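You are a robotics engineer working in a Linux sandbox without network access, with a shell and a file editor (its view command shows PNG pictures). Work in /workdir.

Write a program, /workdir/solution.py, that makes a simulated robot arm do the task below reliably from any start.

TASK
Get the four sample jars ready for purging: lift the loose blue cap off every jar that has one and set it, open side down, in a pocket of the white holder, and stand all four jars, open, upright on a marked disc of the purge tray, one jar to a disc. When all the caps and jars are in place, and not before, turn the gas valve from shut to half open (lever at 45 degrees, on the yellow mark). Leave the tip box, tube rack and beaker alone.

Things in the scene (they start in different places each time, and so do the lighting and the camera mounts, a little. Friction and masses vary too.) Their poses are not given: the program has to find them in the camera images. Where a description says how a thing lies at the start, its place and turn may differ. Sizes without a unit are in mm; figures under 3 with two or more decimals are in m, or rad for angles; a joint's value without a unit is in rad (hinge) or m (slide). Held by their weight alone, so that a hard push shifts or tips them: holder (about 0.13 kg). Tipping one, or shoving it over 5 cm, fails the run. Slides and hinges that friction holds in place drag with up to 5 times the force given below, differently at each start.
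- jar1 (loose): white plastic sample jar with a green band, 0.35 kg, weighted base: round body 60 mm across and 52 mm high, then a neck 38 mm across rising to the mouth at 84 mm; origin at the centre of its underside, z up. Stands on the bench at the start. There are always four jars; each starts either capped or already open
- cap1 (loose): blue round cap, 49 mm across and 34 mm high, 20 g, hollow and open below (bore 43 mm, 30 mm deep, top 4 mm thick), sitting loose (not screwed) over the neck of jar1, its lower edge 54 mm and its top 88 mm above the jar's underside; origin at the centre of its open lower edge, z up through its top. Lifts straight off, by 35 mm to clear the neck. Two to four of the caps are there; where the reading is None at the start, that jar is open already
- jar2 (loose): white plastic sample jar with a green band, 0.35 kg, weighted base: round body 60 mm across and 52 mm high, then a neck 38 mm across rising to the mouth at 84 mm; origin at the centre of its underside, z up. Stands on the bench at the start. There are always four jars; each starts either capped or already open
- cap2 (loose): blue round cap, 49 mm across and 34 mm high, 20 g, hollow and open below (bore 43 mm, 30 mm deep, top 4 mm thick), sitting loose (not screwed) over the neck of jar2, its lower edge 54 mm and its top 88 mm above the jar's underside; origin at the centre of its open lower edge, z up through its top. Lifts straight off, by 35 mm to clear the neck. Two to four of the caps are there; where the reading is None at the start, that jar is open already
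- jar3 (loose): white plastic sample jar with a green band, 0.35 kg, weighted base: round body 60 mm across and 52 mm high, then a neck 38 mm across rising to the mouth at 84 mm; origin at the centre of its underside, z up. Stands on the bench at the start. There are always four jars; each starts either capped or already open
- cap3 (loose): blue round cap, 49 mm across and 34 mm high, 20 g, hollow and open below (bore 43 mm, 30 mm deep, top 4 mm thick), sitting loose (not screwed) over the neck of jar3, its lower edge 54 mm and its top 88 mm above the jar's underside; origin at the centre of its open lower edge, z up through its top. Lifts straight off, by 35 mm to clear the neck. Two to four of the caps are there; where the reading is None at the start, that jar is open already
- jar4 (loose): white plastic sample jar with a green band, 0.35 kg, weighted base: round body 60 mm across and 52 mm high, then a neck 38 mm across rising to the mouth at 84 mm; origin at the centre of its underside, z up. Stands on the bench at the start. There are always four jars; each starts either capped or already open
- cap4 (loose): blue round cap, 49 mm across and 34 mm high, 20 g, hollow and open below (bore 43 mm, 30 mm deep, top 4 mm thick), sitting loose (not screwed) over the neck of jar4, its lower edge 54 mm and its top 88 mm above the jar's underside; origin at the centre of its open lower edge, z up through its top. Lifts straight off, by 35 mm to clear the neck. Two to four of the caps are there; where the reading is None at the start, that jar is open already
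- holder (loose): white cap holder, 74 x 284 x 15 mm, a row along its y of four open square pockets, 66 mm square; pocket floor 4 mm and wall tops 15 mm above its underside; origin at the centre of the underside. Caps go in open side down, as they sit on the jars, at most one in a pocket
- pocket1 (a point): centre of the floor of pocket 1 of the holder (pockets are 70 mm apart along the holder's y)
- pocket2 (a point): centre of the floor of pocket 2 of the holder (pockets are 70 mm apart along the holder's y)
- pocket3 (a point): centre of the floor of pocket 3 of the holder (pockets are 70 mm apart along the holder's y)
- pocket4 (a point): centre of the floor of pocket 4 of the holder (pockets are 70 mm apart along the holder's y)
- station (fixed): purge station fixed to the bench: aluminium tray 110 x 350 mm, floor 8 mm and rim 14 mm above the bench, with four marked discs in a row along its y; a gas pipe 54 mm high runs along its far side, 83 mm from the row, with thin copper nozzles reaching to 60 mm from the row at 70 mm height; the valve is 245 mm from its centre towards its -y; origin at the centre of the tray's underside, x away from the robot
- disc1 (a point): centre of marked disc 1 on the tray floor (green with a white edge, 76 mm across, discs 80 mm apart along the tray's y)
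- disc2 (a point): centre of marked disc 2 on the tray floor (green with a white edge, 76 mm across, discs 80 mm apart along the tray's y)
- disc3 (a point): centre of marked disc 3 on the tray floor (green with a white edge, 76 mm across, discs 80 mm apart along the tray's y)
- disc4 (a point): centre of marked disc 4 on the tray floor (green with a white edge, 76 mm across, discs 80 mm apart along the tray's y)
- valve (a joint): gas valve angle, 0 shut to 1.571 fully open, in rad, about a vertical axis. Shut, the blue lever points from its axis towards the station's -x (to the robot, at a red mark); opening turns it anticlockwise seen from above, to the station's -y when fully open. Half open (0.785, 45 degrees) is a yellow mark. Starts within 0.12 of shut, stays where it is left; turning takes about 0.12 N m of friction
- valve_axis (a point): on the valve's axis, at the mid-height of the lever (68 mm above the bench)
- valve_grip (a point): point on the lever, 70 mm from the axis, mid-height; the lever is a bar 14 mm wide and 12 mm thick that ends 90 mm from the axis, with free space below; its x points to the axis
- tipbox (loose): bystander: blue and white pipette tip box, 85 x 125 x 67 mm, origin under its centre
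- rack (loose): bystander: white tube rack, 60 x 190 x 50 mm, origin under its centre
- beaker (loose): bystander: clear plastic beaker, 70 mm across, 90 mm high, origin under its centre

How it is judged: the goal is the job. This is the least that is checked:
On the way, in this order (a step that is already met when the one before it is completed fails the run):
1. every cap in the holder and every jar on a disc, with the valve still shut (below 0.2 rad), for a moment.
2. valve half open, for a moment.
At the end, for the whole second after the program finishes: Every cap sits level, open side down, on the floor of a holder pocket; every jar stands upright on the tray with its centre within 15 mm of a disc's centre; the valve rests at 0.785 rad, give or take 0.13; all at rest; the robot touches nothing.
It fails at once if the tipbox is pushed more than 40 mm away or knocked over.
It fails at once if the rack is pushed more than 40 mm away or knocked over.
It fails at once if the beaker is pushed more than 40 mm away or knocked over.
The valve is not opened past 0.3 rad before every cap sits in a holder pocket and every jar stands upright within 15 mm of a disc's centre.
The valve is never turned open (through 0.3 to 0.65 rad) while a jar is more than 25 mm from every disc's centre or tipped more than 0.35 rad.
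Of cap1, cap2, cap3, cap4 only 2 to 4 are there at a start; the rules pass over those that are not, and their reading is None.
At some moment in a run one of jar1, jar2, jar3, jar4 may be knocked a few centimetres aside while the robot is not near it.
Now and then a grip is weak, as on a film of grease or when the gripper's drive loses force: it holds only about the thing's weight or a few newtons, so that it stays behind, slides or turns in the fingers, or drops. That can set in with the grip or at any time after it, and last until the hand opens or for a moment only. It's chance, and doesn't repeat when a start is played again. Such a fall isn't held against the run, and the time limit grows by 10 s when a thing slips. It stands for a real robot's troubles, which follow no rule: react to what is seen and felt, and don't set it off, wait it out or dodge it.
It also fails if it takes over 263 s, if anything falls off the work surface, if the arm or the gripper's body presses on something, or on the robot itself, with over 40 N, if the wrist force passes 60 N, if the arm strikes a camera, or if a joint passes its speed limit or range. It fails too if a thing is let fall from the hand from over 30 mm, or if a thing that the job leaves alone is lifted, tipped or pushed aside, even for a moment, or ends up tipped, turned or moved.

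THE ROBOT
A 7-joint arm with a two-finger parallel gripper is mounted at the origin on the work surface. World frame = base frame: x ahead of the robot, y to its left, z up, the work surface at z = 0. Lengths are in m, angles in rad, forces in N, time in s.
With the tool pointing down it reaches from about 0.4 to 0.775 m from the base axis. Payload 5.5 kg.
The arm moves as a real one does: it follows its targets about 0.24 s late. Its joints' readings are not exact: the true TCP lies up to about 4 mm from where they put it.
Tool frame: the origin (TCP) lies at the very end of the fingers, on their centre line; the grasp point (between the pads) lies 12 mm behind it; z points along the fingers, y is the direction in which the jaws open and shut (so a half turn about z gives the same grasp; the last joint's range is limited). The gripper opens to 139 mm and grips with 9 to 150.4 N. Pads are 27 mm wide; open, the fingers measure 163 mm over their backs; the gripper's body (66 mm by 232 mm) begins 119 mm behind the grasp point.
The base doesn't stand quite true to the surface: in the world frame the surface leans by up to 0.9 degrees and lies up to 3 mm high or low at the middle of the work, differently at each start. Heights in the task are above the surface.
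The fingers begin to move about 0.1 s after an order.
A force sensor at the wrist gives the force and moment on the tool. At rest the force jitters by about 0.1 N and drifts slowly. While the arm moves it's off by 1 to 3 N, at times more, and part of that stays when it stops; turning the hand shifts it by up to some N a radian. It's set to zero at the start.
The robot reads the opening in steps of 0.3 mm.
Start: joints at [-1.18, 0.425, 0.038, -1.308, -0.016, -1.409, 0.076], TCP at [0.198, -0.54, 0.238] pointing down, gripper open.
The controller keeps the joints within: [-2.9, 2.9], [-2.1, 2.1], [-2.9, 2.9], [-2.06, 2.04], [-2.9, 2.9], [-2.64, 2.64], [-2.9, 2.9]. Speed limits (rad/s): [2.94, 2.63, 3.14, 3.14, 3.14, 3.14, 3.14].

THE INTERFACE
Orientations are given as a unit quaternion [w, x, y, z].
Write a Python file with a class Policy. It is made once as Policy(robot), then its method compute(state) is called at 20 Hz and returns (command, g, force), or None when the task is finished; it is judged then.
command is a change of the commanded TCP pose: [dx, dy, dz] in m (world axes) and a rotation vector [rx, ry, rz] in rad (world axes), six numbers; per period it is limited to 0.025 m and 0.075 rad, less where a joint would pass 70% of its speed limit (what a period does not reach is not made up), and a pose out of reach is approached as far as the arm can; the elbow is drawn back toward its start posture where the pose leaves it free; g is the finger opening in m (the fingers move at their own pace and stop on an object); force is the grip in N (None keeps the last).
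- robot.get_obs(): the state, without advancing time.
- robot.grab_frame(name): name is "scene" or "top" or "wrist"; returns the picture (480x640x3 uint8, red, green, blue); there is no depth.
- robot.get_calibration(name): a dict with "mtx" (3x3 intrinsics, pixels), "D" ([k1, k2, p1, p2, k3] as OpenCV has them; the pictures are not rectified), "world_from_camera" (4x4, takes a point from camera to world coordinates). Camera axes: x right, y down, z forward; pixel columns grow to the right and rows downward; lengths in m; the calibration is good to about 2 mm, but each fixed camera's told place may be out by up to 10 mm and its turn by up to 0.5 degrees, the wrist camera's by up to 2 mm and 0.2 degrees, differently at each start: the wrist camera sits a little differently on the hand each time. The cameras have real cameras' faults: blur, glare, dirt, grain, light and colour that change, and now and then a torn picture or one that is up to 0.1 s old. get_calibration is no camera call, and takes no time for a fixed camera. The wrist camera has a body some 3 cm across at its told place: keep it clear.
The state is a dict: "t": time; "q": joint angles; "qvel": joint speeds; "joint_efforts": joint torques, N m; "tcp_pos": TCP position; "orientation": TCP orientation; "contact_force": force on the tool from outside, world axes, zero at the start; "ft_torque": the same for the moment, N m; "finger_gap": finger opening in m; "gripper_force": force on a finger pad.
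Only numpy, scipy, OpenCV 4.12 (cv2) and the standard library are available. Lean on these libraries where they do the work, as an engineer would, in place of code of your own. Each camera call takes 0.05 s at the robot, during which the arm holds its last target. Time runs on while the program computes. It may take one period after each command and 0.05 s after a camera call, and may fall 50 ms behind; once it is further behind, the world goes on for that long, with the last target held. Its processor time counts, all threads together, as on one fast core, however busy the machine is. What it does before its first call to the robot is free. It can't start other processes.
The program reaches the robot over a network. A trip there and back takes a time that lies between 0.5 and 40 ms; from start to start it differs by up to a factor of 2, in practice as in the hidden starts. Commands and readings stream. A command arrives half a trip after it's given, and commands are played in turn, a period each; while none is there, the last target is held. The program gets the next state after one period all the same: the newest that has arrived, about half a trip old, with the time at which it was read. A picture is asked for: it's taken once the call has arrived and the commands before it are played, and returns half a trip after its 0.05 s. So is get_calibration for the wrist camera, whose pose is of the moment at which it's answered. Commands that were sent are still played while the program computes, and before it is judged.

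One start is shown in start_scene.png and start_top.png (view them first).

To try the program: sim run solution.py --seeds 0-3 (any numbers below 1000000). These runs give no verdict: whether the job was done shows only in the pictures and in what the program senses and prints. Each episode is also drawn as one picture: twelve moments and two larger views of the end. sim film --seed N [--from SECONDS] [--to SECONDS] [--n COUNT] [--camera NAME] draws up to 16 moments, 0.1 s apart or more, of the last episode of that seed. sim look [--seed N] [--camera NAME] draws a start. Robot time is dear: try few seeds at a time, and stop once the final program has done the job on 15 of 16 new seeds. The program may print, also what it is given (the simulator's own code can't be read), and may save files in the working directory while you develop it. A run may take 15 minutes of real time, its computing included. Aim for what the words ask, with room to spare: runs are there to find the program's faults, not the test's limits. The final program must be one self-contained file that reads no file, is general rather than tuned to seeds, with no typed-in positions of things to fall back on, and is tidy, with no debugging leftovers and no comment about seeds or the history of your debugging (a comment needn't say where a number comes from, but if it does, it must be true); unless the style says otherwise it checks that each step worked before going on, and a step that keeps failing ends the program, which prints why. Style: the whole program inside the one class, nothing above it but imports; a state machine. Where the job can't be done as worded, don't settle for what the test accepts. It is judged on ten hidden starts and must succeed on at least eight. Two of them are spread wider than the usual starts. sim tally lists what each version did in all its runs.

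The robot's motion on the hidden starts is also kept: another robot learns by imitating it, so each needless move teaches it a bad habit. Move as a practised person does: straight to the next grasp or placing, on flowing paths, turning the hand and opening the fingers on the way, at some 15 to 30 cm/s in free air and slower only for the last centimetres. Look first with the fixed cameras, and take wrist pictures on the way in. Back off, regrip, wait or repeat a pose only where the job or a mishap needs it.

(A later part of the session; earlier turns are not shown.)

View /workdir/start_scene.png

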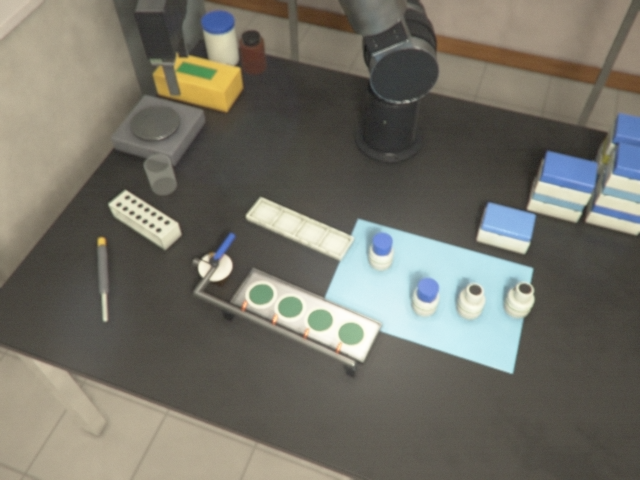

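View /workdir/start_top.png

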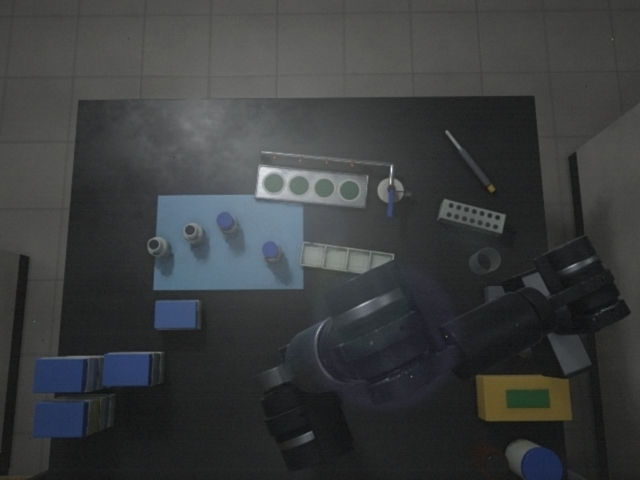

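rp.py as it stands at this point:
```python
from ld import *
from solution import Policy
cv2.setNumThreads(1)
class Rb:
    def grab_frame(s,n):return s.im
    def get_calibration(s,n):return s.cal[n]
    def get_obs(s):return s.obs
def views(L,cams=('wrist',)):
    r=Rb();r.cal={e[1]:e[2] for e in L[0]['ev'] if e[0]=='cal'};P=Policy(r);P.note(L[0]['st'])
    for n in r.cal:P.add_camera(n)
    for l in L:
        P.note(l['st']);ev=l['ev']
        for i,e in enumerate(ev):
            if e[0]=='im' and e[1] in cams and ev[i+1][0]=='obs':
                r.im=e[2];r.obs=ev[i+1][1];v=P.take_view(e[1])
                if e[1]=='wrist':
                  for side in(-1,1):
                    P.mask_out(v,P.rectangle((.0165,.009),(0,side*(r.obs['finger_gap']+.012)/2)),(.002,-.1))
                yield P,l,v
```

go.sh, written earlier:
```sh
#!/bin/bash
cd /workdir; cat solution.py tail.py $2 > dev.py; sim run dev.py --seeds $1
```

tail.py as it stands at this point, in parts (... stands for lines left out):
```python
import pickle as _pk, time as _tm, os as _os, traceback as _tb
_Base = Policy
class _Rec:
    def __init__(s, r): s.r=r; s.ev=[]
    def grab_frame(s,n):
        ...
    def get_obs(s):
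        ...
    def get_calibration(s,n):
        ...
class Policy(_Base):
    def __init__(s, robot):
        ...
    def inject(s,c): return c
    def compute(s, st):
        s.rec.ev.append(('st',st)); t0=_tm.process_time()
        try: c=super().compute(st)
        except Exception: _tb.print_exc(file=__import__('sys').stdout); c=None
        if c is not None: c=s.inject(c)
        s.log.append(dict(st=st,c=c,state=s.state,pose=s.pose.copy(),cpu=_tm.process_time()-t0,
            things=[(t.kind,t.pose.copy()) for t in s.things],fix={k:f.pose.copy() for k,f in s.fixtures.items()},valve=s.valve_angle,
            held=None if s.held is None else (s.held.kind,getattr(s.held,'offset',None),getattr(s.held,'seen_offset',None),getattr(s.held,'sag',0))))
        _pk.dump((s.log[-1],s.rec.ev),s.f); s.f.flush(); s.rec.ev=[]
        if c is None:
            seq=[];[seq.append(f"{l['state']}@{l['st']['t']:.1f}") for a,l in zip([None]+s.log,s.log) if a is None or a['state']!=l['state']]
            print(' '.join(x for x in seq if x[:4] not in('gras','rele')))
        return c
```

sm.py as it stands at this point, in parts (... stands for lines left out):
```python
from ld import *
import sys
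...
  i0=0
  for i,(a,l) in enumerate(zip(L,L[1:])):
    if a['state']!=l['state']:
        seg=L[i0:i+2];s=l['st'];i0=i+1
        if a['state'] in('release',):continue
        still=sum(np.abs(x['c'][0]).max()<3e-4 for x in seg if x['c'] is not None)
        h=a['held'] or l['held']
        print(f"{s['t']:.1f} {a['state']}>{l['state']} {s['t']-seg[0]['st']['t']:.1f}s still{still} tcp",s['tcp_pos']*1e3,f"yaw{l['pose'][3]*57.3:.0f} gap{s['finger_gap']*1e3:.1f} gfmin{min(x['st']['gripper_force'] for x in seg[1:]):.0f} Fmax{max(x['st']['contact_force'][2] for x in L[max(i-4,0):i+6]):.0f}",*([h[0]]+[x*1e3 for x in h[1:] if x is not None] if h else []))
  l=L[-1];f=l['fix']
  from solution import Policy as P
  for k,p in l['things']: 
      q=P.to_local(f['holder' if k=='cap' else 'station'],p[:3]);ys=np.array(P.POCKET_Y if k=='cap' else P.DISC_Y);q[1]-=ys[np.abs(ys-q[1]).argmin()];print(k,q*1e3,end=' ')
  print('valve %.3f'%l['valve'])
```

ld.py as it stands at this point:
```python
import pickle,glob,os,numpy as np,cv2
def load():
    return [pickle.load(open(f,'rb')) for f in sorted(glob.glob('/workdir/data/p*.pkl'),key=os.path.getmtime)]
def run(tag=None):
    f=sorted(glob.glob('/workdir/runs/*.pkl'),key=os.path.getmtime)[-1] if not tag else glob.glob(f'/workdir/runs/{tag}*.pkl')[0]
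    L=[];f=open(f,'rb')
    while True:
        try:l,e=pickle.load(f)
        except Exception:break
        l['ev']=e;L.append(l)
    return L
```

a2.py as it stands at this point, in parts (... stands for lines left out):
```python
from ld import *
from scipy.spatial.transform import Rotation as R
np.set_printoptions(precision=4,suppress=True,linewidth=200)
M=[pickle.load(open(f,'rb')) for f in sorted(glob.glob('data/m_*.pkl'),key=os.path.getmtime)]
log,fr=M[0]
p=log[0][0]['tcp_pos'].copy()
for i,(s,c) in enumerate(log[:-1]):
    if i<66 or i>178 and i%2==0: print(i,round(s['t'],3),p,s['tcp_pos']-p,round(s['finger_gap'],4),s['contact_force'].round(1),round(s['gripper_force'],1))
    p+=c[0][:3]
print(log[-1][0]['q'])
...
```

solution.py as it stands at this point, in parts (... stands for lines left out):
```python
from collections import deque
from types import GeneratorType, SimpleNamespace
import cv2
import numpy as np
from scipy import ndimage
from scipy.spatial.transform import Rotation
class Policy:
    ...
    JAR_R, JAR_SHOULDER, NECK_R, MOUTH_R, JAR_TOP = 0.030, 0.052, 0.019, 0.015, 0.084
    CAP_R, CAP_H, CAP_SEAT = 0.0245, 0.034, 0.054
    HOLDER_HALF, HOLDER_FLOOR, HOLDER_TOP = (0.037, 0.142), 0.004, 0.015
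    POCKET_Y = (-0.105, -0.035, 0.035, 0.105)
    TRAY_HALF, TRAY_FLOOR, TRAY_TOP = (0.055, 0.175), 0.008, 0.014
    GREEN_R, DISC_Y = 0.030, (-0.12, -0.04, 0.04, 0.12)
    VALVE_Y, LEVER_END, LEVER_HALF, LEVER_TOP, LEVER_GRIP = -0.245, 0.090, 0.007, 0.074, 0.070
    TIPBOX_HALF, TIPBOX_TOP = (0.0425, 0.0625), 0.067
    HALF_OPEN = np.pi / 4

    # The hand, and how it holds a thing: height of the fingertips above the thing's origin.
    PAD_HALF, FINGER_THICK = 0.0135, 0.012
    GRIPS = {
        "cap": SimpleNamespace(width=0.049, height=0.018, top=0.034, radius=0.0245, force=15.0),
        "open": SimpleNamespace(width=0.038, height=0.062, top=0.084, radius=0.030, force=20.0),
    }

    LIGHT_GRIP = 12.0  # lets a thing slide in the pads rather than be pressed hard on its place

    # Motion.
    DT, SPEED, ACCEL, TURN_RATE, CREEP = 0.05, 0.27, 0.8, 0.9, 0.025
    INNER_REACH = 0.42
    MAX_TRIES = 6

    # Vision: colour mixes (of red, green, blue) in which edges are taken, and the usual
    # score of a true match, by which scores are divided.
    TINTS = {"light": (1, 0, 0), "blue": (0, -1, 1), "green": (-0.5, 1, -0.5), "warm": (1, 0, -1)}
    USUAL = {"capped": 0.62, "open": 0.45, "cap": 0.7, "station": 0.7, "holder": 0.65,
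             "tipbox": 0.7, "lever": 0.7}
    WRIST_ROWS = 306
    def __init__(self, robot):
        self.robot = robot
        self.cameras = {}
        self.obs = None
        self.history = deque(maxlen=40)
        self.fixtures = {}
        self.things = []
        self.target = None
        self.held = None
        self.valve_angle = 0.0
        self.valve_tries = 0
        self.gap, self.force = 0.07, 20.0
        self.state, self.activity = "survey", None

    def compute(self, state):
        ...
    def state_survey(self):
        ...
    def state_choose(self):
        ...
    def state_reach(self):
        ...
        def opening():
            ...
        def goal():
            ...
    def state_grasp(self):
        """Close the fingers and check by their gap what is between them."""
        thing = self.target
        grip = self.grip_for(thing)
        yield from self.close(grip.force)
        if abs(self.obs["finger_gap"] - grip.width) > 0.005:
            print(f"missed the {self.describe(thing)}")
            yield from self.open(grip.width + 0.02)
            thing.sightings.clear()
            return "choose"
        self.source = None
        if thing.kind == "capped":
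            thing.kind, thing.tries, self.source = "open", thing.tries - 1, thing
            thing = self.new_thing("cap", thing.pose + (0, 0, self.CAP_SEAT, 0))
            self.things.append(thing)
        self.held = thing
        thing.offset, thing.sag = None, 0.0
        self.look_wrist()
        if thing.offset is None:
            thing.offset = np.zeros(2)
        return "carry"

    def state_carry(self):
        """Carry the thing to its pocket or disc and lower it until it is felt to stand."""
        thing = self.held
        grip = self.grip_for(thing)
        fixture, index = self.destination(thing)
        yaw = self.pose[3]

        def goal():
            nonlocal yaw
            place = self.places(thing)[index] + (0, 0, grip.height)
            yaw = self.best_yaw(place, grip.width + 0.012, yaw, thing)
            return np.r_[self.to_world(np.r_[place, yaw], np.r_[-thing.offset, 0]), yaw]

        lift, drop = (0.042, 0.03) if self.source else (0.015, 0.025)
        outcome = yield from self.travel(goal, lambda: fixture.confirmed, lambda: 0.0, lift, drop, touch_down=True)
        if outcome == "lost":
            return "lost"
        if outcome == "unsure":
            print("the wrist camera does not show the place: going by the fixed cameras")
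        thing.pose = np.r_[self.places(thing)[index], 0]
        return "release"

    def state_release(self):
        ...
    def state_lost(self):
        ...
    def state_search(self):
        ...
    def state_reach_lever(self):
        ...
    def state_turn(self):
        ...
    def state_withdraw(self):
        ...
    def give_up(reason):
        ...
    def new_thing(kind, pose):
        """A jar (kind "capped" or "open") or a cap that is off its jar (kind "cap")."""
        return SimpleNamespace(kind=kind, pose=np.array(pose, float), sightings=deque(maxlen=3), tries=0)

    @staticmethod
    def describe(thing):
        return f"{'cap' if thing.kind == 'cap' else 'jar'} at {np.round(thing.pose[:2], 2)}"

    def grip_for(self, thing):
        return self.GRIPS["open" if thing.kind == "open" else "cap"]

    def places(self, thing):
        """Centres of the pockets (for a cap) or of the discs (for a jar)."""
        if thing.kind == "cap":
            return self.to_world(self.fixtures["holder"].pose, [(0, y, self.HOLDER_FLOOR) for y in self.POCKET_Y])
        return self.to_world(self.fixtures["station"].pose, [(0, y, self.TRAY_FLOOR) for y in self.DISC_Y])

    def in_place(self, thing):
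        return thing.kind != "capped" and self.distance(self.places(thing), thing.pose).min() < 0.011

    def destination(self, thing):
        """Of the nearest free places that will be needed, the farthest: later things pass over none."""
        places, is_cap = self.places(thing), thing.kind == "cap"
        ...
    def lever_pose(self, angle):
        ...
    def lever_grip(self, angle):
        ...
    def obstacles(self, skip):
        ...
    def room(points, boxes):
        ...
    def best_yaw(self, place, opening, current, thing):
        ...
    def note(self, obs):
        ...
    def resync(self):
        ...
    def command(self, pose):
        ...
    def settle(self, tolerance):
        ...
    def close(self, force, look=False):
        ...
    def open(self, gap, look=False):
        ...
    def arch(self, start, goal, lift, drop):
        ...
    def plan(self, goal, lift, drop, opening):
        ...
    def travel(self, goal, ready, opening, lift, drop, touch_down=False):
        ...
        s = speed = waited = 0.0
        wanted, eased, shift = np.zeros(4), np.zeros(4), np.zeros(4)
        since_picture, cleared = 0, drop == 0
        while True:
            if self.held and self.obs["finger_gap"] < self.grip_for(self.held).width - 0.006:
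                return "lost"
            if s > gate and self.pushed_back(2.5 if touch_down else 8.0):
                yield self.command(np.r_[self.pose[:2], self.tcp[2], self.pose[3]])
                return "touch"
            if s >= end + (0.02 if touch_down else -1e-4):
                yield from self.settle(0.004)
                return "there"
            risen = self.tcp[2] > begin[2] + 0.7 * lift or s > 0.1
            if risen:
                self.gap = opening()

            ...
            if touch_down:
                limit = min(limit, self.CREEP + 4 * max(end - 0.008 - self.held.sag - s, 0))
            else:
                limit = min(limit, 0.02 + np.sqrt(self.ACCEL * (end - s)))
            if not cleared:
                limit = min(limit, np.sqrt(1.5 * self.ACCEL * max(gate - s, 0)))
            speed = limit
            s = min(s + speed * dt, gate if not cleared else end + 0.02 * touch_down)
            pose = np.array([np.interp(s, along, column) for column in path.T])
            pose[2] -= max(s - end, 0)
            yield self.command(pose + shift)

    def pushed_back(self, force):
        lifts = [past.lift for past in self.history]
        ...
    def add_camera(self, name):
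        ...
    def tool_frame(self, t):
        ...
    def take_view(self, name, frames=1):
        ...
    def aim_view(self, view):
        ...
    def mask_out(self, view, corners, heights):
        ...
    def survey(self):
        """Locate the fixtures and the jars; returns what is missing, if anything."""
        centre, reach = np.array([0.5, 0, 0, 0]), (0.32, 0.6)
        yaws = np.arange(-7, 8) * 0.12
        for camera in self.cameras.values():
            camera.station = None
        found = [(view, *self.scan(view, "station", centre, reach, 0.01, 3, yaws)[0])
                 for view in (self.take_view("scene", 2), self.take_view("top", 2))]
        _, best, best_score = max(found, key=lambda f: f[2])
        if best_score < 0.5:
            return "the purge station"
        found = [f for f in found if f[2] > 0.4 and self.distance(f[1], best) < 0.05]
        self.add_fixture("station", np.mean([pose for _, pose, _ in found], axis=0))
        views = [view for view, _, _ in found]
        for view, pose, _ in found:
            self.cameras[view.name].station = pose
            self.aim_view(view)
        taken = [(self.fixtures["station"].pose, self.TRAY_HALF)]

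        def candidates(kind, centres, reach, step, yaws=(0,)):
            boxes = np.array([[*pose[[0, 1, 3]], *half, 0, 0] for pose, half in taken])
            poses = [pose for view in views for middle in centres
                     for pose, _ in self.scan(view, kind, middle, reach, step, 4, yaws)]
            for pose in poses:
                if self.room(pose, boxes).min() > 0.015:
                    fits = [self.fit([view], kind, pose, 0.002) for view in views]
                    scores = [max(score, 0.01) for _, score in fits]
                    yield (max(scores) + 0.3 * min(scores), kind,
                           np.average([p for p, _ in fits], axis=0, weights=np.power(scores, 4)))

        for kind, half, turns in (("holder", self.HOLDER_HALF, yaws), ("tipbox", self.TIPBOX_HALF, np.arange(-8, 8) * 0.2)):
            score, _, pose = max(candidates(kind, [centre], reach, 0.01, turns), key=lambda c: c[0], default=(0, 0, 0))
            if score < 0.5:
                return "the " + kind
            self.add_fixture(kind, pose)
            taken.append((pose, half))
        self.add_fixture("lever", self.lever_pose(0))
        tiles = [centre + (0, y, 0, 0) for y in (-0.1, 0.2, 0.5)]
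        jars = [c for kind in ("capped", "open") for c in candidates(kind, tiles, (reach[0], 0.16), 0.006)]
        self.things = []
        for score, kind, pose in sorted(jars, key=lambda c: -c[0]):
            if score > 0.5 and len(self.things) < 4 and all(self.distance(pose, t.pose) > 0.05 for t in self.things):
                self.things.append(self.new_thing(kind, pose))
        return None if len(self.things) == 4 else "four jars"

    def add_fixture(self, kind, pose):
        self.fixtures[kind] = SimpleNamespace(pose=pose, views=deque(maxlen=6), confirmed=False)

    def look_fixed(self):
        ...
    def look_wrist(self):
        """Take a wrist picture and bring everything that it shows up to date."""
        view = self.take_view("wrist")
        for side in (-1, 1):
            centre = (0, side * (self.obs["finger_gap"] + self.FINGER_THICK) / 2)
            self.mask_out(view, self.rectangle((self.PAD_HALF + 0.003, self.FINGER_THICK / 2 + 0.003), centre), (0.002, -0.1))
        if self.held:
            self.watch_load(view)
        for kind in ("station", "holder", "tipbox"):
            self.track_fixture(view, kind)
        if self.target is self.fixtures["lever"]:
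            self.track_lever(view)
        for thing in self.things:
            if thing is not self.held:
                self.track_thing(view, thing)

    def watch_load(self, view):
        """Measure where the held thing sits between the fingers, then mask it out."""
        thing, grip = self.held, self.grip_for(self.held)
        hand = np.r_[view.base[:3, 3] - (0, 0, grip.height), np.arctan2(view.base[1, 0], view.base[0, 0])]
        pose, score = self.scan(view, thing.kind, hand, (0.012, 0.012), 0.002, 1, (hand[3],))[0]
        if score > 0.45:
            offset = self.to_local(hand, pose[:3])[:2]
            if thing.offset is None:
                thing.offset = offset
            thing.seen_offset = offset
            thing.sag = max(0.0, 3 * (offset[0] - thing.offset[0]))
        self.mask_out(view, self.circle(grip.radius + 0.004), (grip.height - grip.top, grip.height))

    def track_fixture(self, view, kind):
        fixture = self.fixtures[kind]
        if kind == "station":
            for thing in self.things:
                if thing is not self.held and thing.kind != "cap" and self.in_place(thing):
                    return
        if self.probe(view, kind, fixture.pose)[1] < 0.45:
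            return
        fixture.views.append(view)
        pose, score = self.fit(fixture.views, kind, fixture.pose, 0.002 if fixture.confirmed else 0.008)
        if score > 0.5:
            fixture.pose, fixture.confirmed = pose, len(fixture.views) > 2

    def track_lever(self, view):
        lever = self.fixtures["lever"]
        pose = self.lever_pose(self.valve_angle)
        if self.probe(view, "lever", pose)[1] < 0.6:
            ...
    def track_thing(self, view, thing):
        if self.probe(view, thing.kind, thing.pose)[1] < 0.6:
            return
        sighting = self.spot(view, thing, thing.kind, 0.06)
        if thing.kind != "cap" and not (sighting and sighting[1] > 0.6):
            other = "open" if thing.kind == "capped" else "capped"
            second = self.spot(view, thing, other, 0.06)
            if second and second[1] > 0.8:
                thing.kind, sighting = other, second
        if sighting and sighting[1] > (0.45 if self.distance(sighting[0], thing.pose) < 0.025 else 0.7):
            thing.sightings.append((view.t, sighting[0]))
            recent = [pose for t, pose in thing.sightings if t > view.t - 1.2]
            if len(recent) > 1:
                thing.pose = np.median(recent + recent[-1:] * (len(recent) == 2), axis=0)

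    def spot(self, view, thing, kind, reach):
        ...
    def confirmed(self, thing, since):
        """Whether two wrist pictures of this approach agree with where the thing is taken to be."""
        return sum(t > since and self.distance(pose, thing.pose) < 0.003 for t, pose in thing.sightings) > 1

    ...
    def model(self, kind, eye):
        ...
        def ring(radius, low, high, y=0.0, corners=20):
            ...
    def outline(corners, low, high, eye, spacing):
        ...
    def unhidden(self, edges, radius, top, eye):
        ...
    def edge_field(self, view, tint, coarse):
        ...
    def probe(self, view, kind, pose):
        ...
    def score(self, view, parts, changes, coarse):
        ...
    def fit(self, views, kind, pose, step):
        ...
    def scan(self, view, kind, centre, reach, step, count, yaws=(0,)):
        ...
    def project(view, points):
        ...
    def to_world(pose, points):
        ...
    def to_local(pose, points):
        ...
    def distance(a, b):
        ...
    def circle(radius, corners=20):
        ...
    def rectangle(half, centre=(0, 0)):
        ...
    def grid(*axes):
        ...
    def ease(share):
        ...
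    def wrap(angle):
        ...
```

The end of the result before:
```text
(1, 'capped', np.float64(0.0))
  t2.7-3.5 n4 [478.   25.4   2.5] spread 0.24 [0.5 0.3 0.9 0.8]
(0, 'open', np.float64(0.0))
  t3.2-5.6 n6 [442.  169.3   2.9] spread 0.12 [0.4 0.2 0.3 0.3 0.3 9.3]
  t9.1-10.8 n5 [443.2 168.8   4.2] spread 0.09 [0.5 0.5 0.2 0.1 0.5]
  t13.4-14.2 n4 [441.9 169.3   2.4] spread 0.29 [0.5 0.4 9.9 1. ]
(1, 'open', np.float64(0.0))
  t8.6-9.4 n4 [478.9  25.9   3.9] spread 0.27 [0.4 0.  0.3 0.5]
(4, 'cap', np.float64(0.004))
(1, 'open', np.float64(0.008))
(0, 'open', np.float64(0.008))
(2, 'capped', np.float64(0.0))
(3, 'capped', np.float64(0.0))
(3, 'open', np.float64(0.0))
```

```bash
cd /workdir; python3 - <<'E'
s=open('solution.py').read()
def rep(a,b):
    global s
    assert s.count(a)==1,a
    s=s.replace(a,b)
def between(a,b,c):
    global s
    i=s.index(a);j=s.index(b,i);s=s[:i]+c+s[j:]
rep("height=0.018","height=0.019")
rep("        self.things = []\n        self.target = None","        self.things = []\n        self.bench, self.bench_clues = np.zeros(3), []\n        self.target = None")
rep("""    INNER_REACH = 0.42
""","""    INNER_REACH, WORK_CENTRE = 0.42, (0.5, 0.0)
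""")
rep("""        thing.offset, thing.sag = None, 0.0
        self.look_wrist()
        if thing.offset is None:
            thing.offset = np.zeros(2)
""","""        thing.offset, thing.sag = None, 0.0
        thing.above_floor = self.tcp[2] - thing.pose[2] + self.bench_row(thing.pose) @ self.bench
        self.look_wrist()
""")
rep("""        thing.pose = np.r_[self.places(thing)[index], 0]
""","""        place = self.places(thing)[index]
        if outcome == "touch" and thing.sag < 0.003:
            rise = self.touch_height - thing.above_floor - (place[2] - fixture.pose[2])
            self.bench_clues.append(np.r_[self.bench_row(place) - self.bench_row(thing.pose), rise] / 0.001)
        thing.pose = np.r_[place, 0]
        self.level_bench()
""")
rep("""                yield self.command(np.r_[self.pose[:2], self.tcp[2], self.pose[3]])
""","""                self.touch_height = self.tcp[2]
                yield self.command(np.r_[self.pose[:2], self.tcp[2], self.pose[3]])
""")
s=s.replace("0.02 if touch_down","0.012 if touch_down").replace("end + 0.02 * touch_down","end + 0.012 * touch_down")
rep("sightings=deque(maxlen=3), tries=0","sightings=deque(maxlen=6), tries=0")
rep("views=deque(maxlen=6), confirmed","views=deque(maxlen=6), sightings=deque(maxlen=6), confirmed")
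between("    def places(self","    def in_place",'''    def bench_row(self, point):
        """Times self.bench (height, slope along x, slope along y), the bench's height at a point."""
        return np.r_[1, point[:2] - self.WORK_CENTRE]

    def level_bench(self):
        """Fit the bench's plane to the clues from parallax and touch, and stand everything on it."""
        clues, prior = np.reshape(self.bench_clues, (-1, 4)), np.diag([0.003, 0.008, 0.008]) ** 2
        for spread in (4, 2, 1, 1):
            weighted = clues[:, :3].T / (1 + ((clues[:, :3] @ self.bench - clues[:, 3]) / spread) ** 2)
            self.bench = np.linalg.solve(weighted @ clues[:, :3] + np.linalg.inv(prior), weighted @ clues[:, 3])
        for item in [*self.fixtures.values(), *self.things]:
            if item is not self.held:
                item.pose[2] = self.bench_row(item.pose) @ self.bench
        for name, half, floor in (("station", self.TRAY_HALF, self.TRAY_FLOOR), ("holder", self.HOLDER_HALF, self.HOLDER_FLOOR)):
            for thing in self.things:
                if thing is not self.held and np.all(np.abs(self.to_local(self.fixtures[name].pose, thing.pose[:3])[:2]) < half):
                    thing.pose[2] += floor

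    def places(self, thing):
        """Centres of the pockets (for a cap) or of the discs (for a jar)."""
        name, ys, floor = (("holder", self.POCKET_Y, self.HOLDER_FLOOR) if thing.kind == "cap"
                           else ("station", self.DISC_Y, self.TRAY_FLOOR))
        return self.to_world(self.fixtures[name].pose, [(0, y, floor) for y in ys])

''')
rep("""            rise = self.touch_height - thing.above_floor - (place[2] - fixture.pose[2])
""","""            rise = self.touch_height - thing.above_floor - (place[2] - fixture.pose[2])
""")
rep("""                self.track_thing(view, thing)
""","""                self.track_thing(view, thing)
        self.level_bench()
""")
between("        pose, score = self.scan(view, thing.kind, hand","        self.mask_out(view, self.circle",'''        pose, score = self.fit([view], thing.kind, hand, 0.002)
        offset = self.to_local(hand, pose[:3])[:2]
        if thing.offset is None:
            thing.offset = offset * (score > 0.5)
        elif score > 0.5:
            thing.seen_offset = offset
            thing.sag = max(0.0, 3 * (offset[0] - thing.offset[0]))
''')
rep("""            fixture.pose, fixture.confirmed = pose, len(fixture.views) > 2
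""","""            fixture.pose, fixture.confirmed = pose, len(fixture.views) > 2
            if kind == "station":
                pose, score = self.fit([view], kind, pose, 0.002)
                if score > 0.6:
                    self.record(fixture, view, pose, self.TRAY_FLOOR)
""")
between("            thing.sightings.append((view.t","    def spot",'''            self.record(thing, view, sighting[0], self.CAP_H / 2 if thing.kind == "cap" else self.JAR_TOP)
            recent = [past.at(thing.pose[2]) for past in thing.sightings if past.t > view.t - 1.2][-3:]
            if len(recent) > 1:
                thing.pose[:2] = np.median(recent + recent[-1:] * (len(recent) == 2), axis=0)

    def record(self, item, view, pose, feature_height):
        """Keep a sighting as a ray; two rays to the same thing are a clue to the bench's height."""
        slope = (pose[:2] - view.eye[:2]) / (pose[2] + feature_height - view.eye[2])
        sighting = SimpleNamespace(t=view.t, slope=slope, at=lambda z: pose[:2] + slope * (z - pose[2]))
        row = self.bench_row(pose)
        floor = pose[2] - row @ self.bench
        for past in item.sightings:
            parallax = np.linalg.norm(slope - past.slope)
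            if view.t - past.t < 1.5 and parallax > 0.15:
                apart = (past.at(floor) - sighting.at(floor)) @ (slope - past.slope) / parallax
                self.bench_clues.append(np.r_[row * parallax, apart] / 0.0015)
        item.sightings.append(sighting)

''')
rep("""        return sum(t > since and self.distance(pose, thing.pose) < 0.003 for t, pose in thing.sightings) > 1
""","""        return sum(past.t > since and self.distance(past.at(thing.pose[2]), thing.pose) < 0.003
                   for past in thing.sightings) > 1
""")
rep("centre, reach = np.array([0.5, 0, 0, 0]), (0.32, 0.6)","centre, reach = np.r_[self.WORK_CENTRE, 0, 0], (0.32, 0.6)")
open('solution.py','w').write(s)
s=open('tail.py').read()
s=s.replace("valve=s.valve_angle,","valve=s.valve_angle,bench=s.bench.copy(),")
open('tail.py','w').write(s)
s=open('sm.py').read()
s=s.replace("*([h[0]]","'B',a['bench']*1e3,*([h[0]]").replace("x*1e3 for x in h","np.round(x*1e3,1) for x in h")
open('sm.py','w').write(s)
E
./go.sh 2; python3 sm.py -
```

```text
seed 2: stopped at 27.64 s: the program stopped with an error, or used up its computing time (27.64 s, 0.59 s of it while the program computed)
  peaks (forces smoothed over 0.04 s; joint_speed as a share of its limit): {'wrist_N': 21.9, 'joint_speed': 0.24}
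  printed:
    Traceback (most recent call last):
      File "/workdir/dev.py", line 942, in compute
        _pk.dump((s.log[-1],s.rec.ev),s.f); s.f.flush(); s.rec.ev=[]
        ~~~~~~~~^^^^^^^^^^^^^^^^^^^^^^^^^^
    OSError: [Errno 27] File too large
    222514_6011
seed 2 drawn, picture: /workdir/pics/film_31_2.png
1 run
== - 467 maxcpu [46, 49, 49, 642]
4.1 reach>grasp 4.1s still7 tcp [478.1  25.2  80.8] yaw17 gap76.9 gfmin0 Fmax0 B [ 4.6  6.7 -1.1]
4.4 grasp>carry 0.3s still6 tcp [478.2  25.5  78.1] yaw17 gap49.0 gfmin0 Fmax15 B [ 4.6  6.7 -1.1] cap [ 0.5 -0.1] 0.0
6.9 carry>release 2.5s still1 tcp [ 376.6 -242.5   32.8] yaw17 gap49.0 gfmin12 Fmax12 B [ 2.7  6.9 -1. ] cap [ 0.5 -0.1] [-6.9 -2. ] 0.0
9.2 reach>grasp 2.1s still7 tcp [478.8  24.7  69.1] yaw23 gap65.9 gfmin0 Fmax0 B [ 4.1  3.2 -6.4]
9.5 grasp>carry 0.3s still6 tcp [479.2  25.3  66.8] yaw23 gap37.6 gfmin0 Fmax18 B [ 4.1  3.2 -6.4] open [0. 0.] 0.0
11.6 carry>release 2.1s still1 tcp [ 588.8 -128.5   73.4] yaw23 gap37.6 gfmin12 Fmax22 B [ 3.9  1.7 -3.4] open [0. 0.] [0. 0.] 0.0
14.2 reach>grasp 2.4s still8 tcp [442.9 168.1  69.7] yaw70 gap65.9 gfmin0 Fmax0 B [4.1 0.2 1.5]
14.5 grasp>carry 0.3s still6 tcp [442.6 167.9  66.9] yaw70 gap37.6 gfmin0 Fmax14 B [4.1 0.2 1.5] open [ 1.1 -0.1] 0.0
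16.9 carry>release 2.4s still1 tcp [596.3 -50.2  72.5] yaw70 gap37.6 gfmin12 Fmax24 B [4.1 0.3 1.5] open [ 1.1 -0.1] [ 1.1 -0.1] 0.0
19.8 reach>grasp 2.6s still7 tcp [537.6 344.2  82.8] yaw70 gap76.9 gfmin0 Fmax0 B [ 4.   5.3 10.1]
20.1 grasp>carry 0.3s still6 tcp [537.4 345.2  80.9] yaw70 gap49.0 gfmin0 Fmax15 B [ 4.   5.3 10.1] cap [ 0.6 -0.3] 0.0
23.5 carry>release 3.4s still1 tcp [ 392.8 -175.2   29.6] yaw76 gap49.0 gfmin12 Fmax8 B [4.  4.8 9.7] cap [ 0.6 -0.3] [-6.5 -2.7] 0.0
26.8 reach>grasp 3.1s still7 tcp [537.3 344.1  71. ] yaw76 gap65.9 gfmin0 Fmax0 B [ 4.6 -3.6  2.6]
27.1 grasp>carry 0.3s still6 tcp [538.3 344.7  68.9] yaw76 gap37.6 gfmin0 Fmax20 B [ 4.6 -3.6  2.6] open [0. 0.] 0.0
open [-0.1  0.8  7.9] open [5.7 2.9 7.7] capped [-226.1  237.6    1.9] open [-98.5 226.1   1.1] cap [-0.1  1.   3.9] cap [-0.   0.   4.1] valve 0.000
```

```bash
cd /workdir; python3 - <<'E'
s=open('tail.py').read()
s=s.replace("        _pk.dump((s.log[-1]","        if len(s.log)%200==0: s.f=open(f'/workdir/runs/{s.tag}.pkl.{len(s.log):05d}','wb')\n        _pk.dump((s.log[-1]")
open('tail.py','w').write(s)
s=open('ld.py').read()
s=s.replace("""    L=[];f=open(f,'rb')
    while True:
        try:l,e=pickle.load(f)
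        except Exception:break
        l['ev']=e;L.append(l)
""","""    L=[]
    for g in sorted(glob.glob(f+'*')):
      f=open(g,'rb')
      while True:
        try:l,e=pickle.load(f)
        except Exception:break
        l['ev']=e;L.append(l)
""")
open('ld.py','w').write(s)
E
cat > t5.py <<'E'
from rp import *
import sys
np.set_printoptions(precision=1,suppress=True,linewidth=220)
L=run(sys.argv[1]);I=[];a,b=map(float,sys.argv[2:4]);kind=sys.argv[4]
for P,l,v in views(L):
    p=l['fix'][kind]
    if l['held']: P.mask_out(v,P.circle(.03),(-.02,.06 if l['held'][0]=='open' else .02))
    parts,seen=P.probe(v,kind,p)
    if seen<.3 or not a<v.t<b:continue
    q,sc=P.fit([v],kind,p,.008)
    print(f'{v.t:.2f} seen{seen:.2f}',p*1e3,q*1e3,f'{sc:.2f}')
    im=v.picture[:,:,::-1].astype('u1').copy()
    for B,*_ in parts:
        for u,w in (B[:2,:,0]/B[2,:,0]).T: cv2.circle(im,(int(u+.5),int(w+.5)),1,(0,0,255),-1)
    cv2.putText(im,f"{v.t:.2f}",(5,20),0,.7,(0,0,255),2);I.append(im)
if len(I)>12:I=[I[i] for i in np.linspace(0,len(I)-1,12).astype(int)]
while len(I)%3:I.append(I[0]*0)
cv2.imwrite('m.png',np.vstack([np.hstack(I[i:i+3]) for i in range(0,len(I),3)]))
E
python3 t5.py 222514 0 9 holder
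```

View /workdir/m.png

```text
1.75 seen0.55 [ 381.8 -217.3    0.  -235. ] [ 381.8 -217.3    0.  -235. ] 1.23
2.10 seen0.88 [ 381.8 -208.8    0.  -205. ] [ 381.8 -208.8    0.  -200. ] 1.28
2.46 seen1.00 [ 382.8 -208.3    0.  -205. ] [ 384.8 -208.3    0.  -190. ] 1.34
2.71 seen0.91 [ 383.3 -207.8    0.5 -210. ] [ 381.8 -218.3    0.5 -230. ] 1.35
2.96 seen0.76 [ 383.8 -207.8    1.1 -220. ] [ 381.8 -218.8    1.1 -230. ] 1.29
3.21 seen0.52 [ 383.8 -208.3    2.4 -225. ] [ 382.3 -218.3    2.4 -230. ] 1.16
5.77 seen0.33 [ 383.8 -208.3    3.  -225. ] [ 383.3 -215.3    3.  -235. ] 0.69
6.02 seen0.56 [ 384.3 -208.8    2.1 -225. ] [ 384.8 -209.3    2.1 -230. ] 0.92
6.27 seen0.70 [ 384.8 -207.8    2.1 -225. ] [ 384.8 -207.8    2.1 -230. ] 0.92
7.58 seen0.73 [ 385.3 -206.8    3.6 -230. ] [ 382.8 -217.8    3.6 -230. ] 1.03
7.83 seen0.67 [ 384.8 -208.8    3.7 -230. ] [ 385.3 -209.3    3.7 -225. ] 1.00
8.07 seen0.38 [ 384.8 -208.8    3.8 -230. ] [ 386.3 -208.8    3.8 -225. ] 1.25
```

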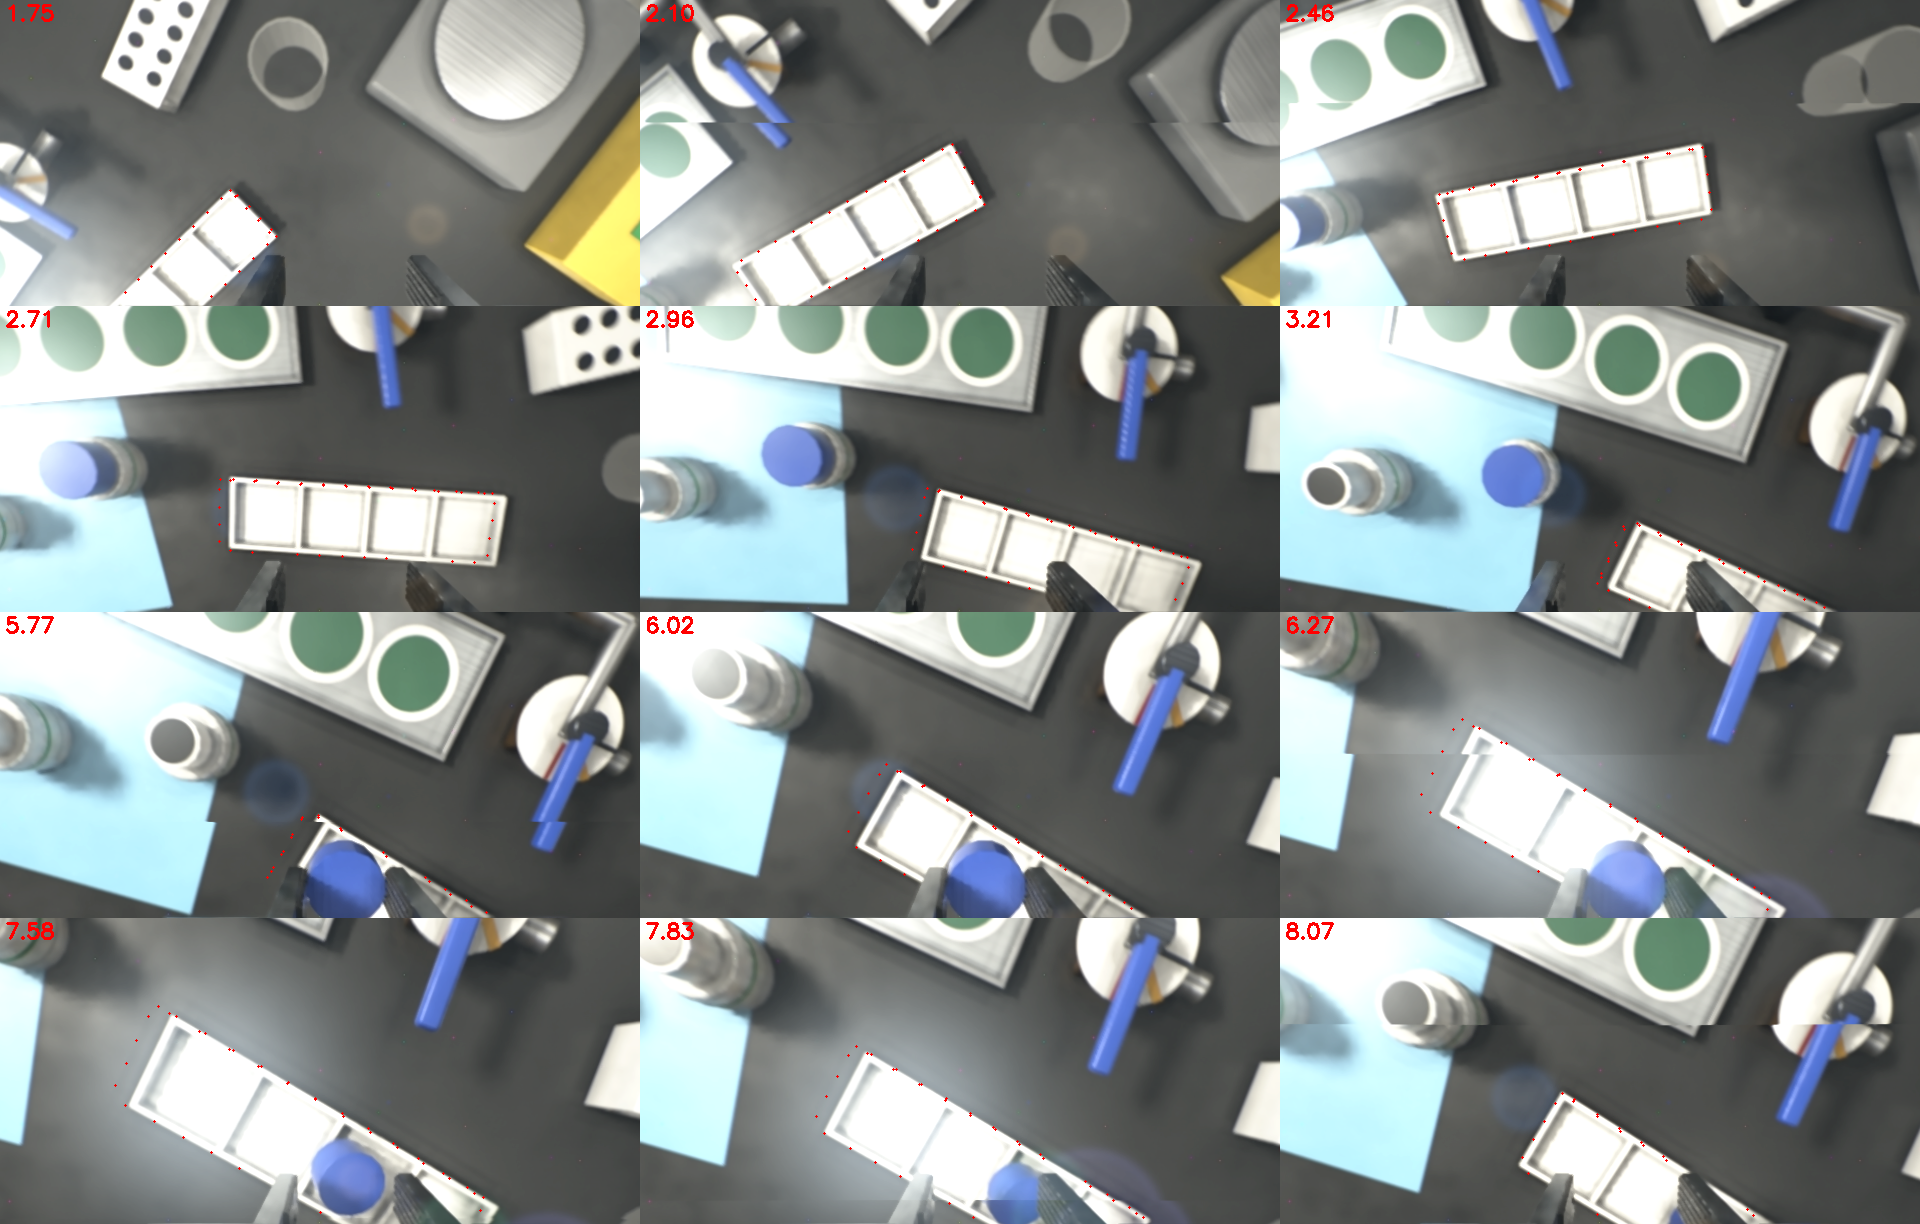

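```bash
cd /workdir; cat > t6.py <<'E'
from ld import *
import sys
def tear(pic):
    g=np.float32(pic[:312,:,1])+pic[:312,:,0]
    d=cv2.blur(np.diff(g,axis=0),(7,1))
    d-=np.median(d[:,::8],axis=1,keepdims=True)
    d=np.abs(d)
    e=np.maximum(d[2:-2]-np.maximum(d[:-4],d[4:])-np.maximum(d[1:-3],d[3:-1])*.5-8,0).mean(1)
    r=e.argmax();return r+3,e[r],np.sort(e)[-3]
I=[]
for f in sorted(glob.glob('data/m_*.pkl'),key=os.path.getmtime):
    I+=[x['im'] for x in pickle.load(open(f,'rb'))[1] if x['n']=='wrist']
I+=[e[2] for l in run('222514') for e in l['ev'] if e[0]=='im' and e[1]=='wrist']
R=np.array([tear(i) for i in I]);o=np.argsort(R[:,1])
print(len(I),np.round(R[o,1],2))
sel=[i for i in o if .15<R[i,1]<1.6];sel=[sel[i] for i in np.linspace(0,len(sel)-1,18).astype(int)]
T=[]
for i in sel:
    r=int(R[i,0]);im=np.pad(I[i],((50,50),(0,0),(0,0)))[r:r+100,:,::-1].copy();cv2.putText(im,f"{R[i,1]:.2f} r{r}",(5,20),0,.7,(0,0,255),2);T.append(im)
cv2.imwrite('m.png',np.vstack([np.hstack(T[i:i+2]) for i in range(0,18,2)]))
E
python3 t6.py
```

View /workdir/m.png

```text
162 [ 2.    2.73  3.69  4.15  4.33  4.56  4.57  5.22  5.83  6.13  6.48  6.58
  6.66  6.75  6.98  7.    7.09  7.26  7.28  7.38  7.42  7.49  7.55  8.
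  8.08  8.09  8.14  8.22  8.3   8.39  8.4   8.51  8.58  8.64  8.65  8.66
  8.68  8.77  8.93  9.04  9.1   9.12  9.28  9.44  9.48  9.5   9.83  9.93
  9.96 10.   10.04 10.26 10.34 10.34 10.37 10.45 10.47 10.7  10.74 10.85
 10.87 11.04 11.18 11.21 11.23 11.41 11.42 11.46 11.48 11.55 11.68 12.17
 12.22 12.22 12.32 12.35 12.44 12.48 12.54 12.6  12.89 12.94 13.14 13.16
 13.24 13.31 13.35 13.36 13.41 13.51 13.54 13.66 13.67 13.73 14.05 14.12
 14.16 14.8  14.86 14.86 15.07 15.14 15.15 15.21 15.23 15.34 15.56 15.65
 15.82 15.9  16.29 16.34 16.4  16.63 16.65 16.66 16.71 16.84 17.52 17.53
 17.87 17.97 18.   18.06 18.18 18.21 18.52 19.03 19.3  19.33 19.63 19.73
 19.78 20.14 20.28 21.61 21.75 21.84 21.92 21.95 22.02 22.37 22.47 22.96
 23.5  23.72 23.82 24.27 24.79 25.24 25.6  25.87 26.24 29.21 29.26 29.61
 30.42 35.96 36.47 41.16 41.68 64.85]
Traceback (most recent call last):
  File "/workdir/t6.py", line 16, in <module>
    sel=[i for i in o if .15<R[i,1]<1.6];sel=[sel[i] for i in np.linspace(0,len(sel)-1,18).astype(int)]
                                              ~~~^^^
IndexError: list index out of range
```

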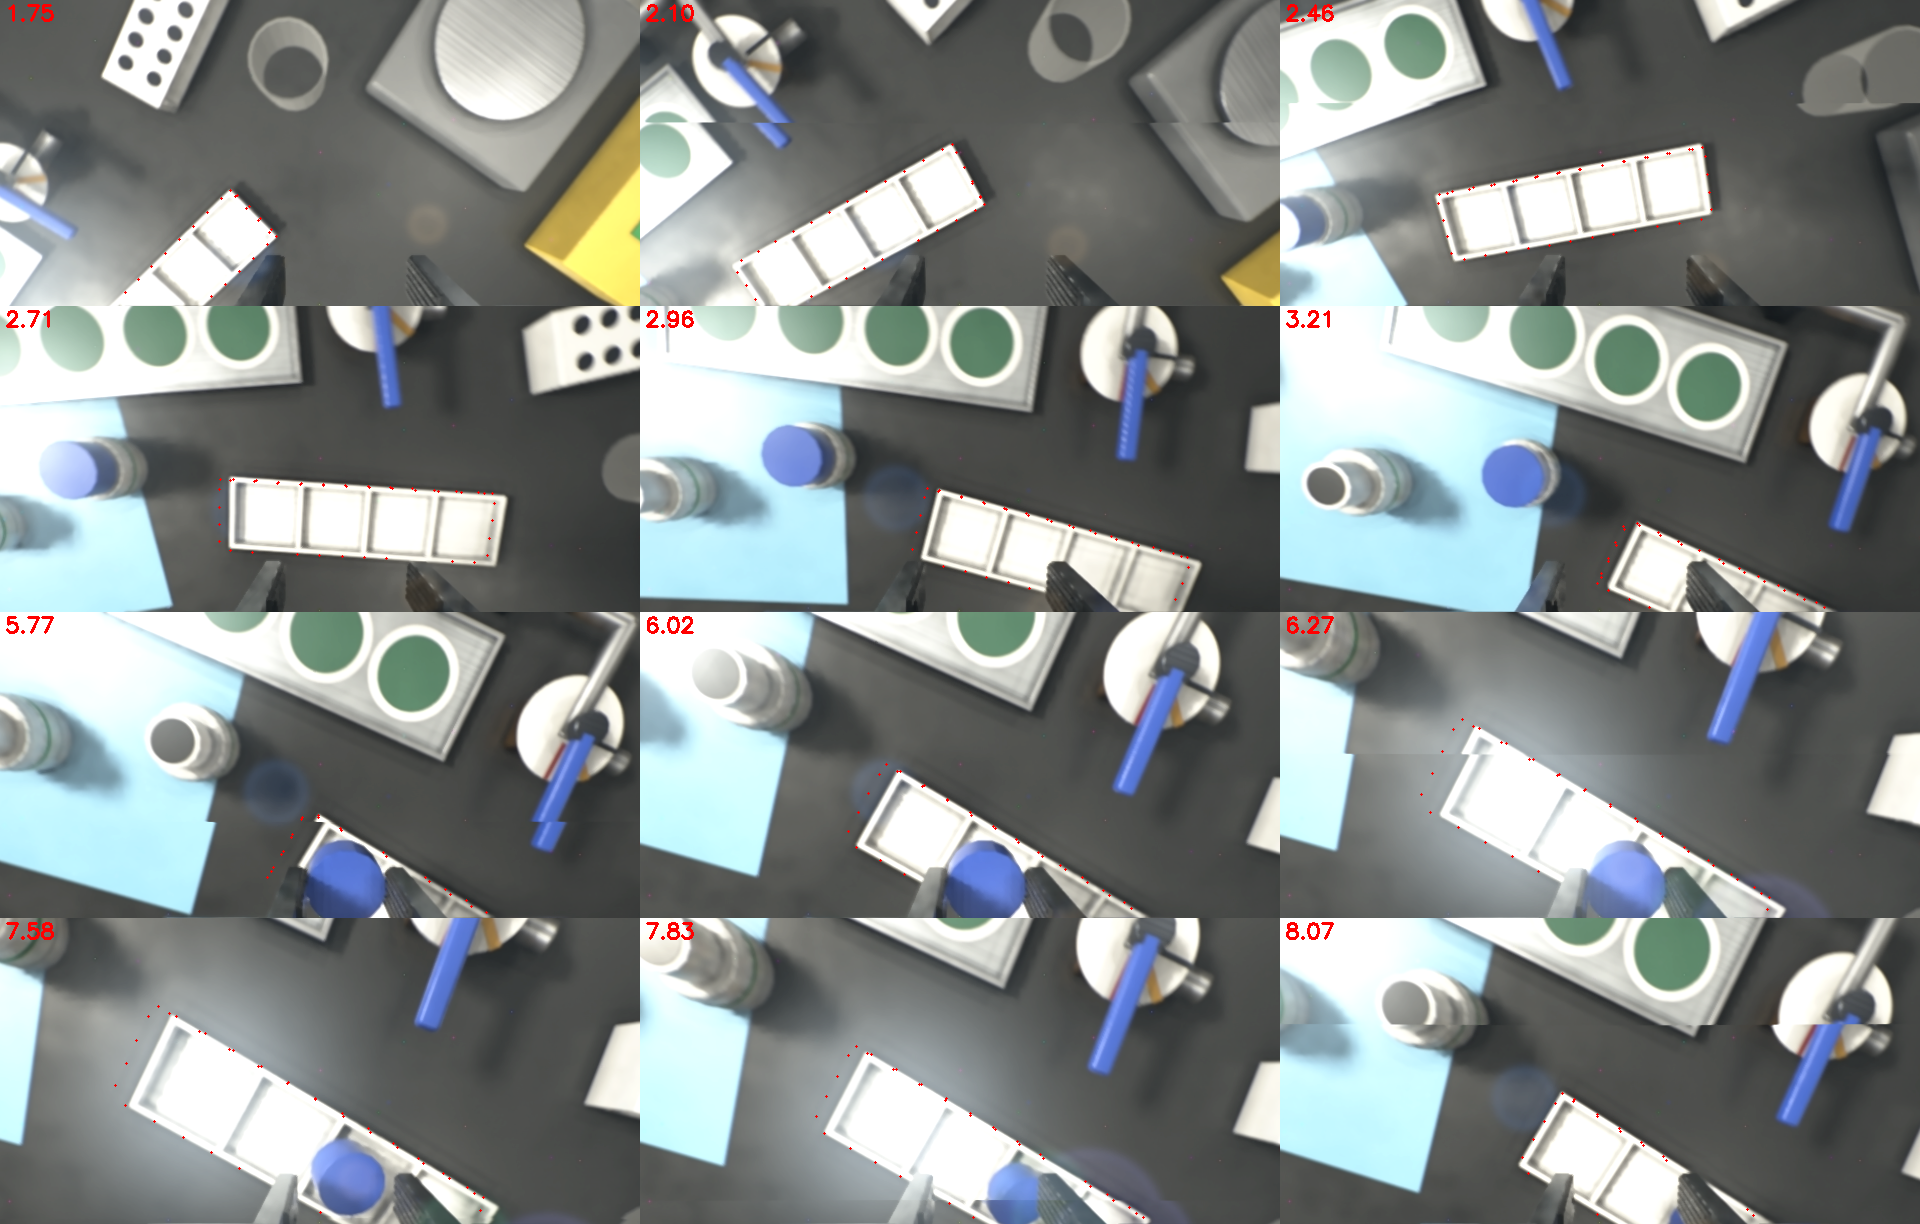

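```bash
cd /workdir; sed -i 's/:312/:298/g' t6.py; python3 t6.py
```

View /workdir/m.png

```text
162 [ 0.38  0.39  0.48  0.5   0.55  0.57  0.59  0.63  0.63  0.64  0.66  0.69
  0.74  0.75  0.77  0.77  0.78  0.8   0.82  0.85  0.86  0.87  0.89  0.9
  0.94  0.96  1.01  1.01  1.03  1.05  1.07  1.07  1.08  1.1   1.11  1.11
  1.12  1.13  1.13  1.13  1.14  1.17  1.18  1.18  1.19  1.2   1.22  1.24
  1.25  1.26  1.27  1.27  1.3   1.34  1.35  1.36  1.37  1.39  1.43  1.45
  1.45  1.47  1.47  1.53  1.55  1.59  1.59  1.62  1.62  1.63  1.68  1.7
  1.71  1.73  1.77  1.79  1.81  1.83  1.85  1.9   1.93  1.96  2.    2.02
  2.02  2.07  2.16  2.18  2.21  2.22  2.26  2.3   2.31  2.46  2.47  2.49
  2.68  2.73  2.89  2.9   2.95  3.07  3.34  3.35  3.49  3.5   3.53  3.61
  4.11  4.2   4.31  4.33  4.38  4.45  4.84  4.87  4.97  5.    5.06  5.36
  5.57  5.69  6.34  6.44  6.48  6.49  6.49  6.99  7.15  7.2   7.42  7.49
  7.91  7.99  8.15  8.42  8.65  8.77  9.2   9.4   9.48  9.83 11.21 11.99
 12.22 12.48 13.29 13.69 14.76 14.8  16.25 16.84 18.   19.33 19.63 20.28
 21.92 25.24 26.24 41.16 41.68 64.85]
```

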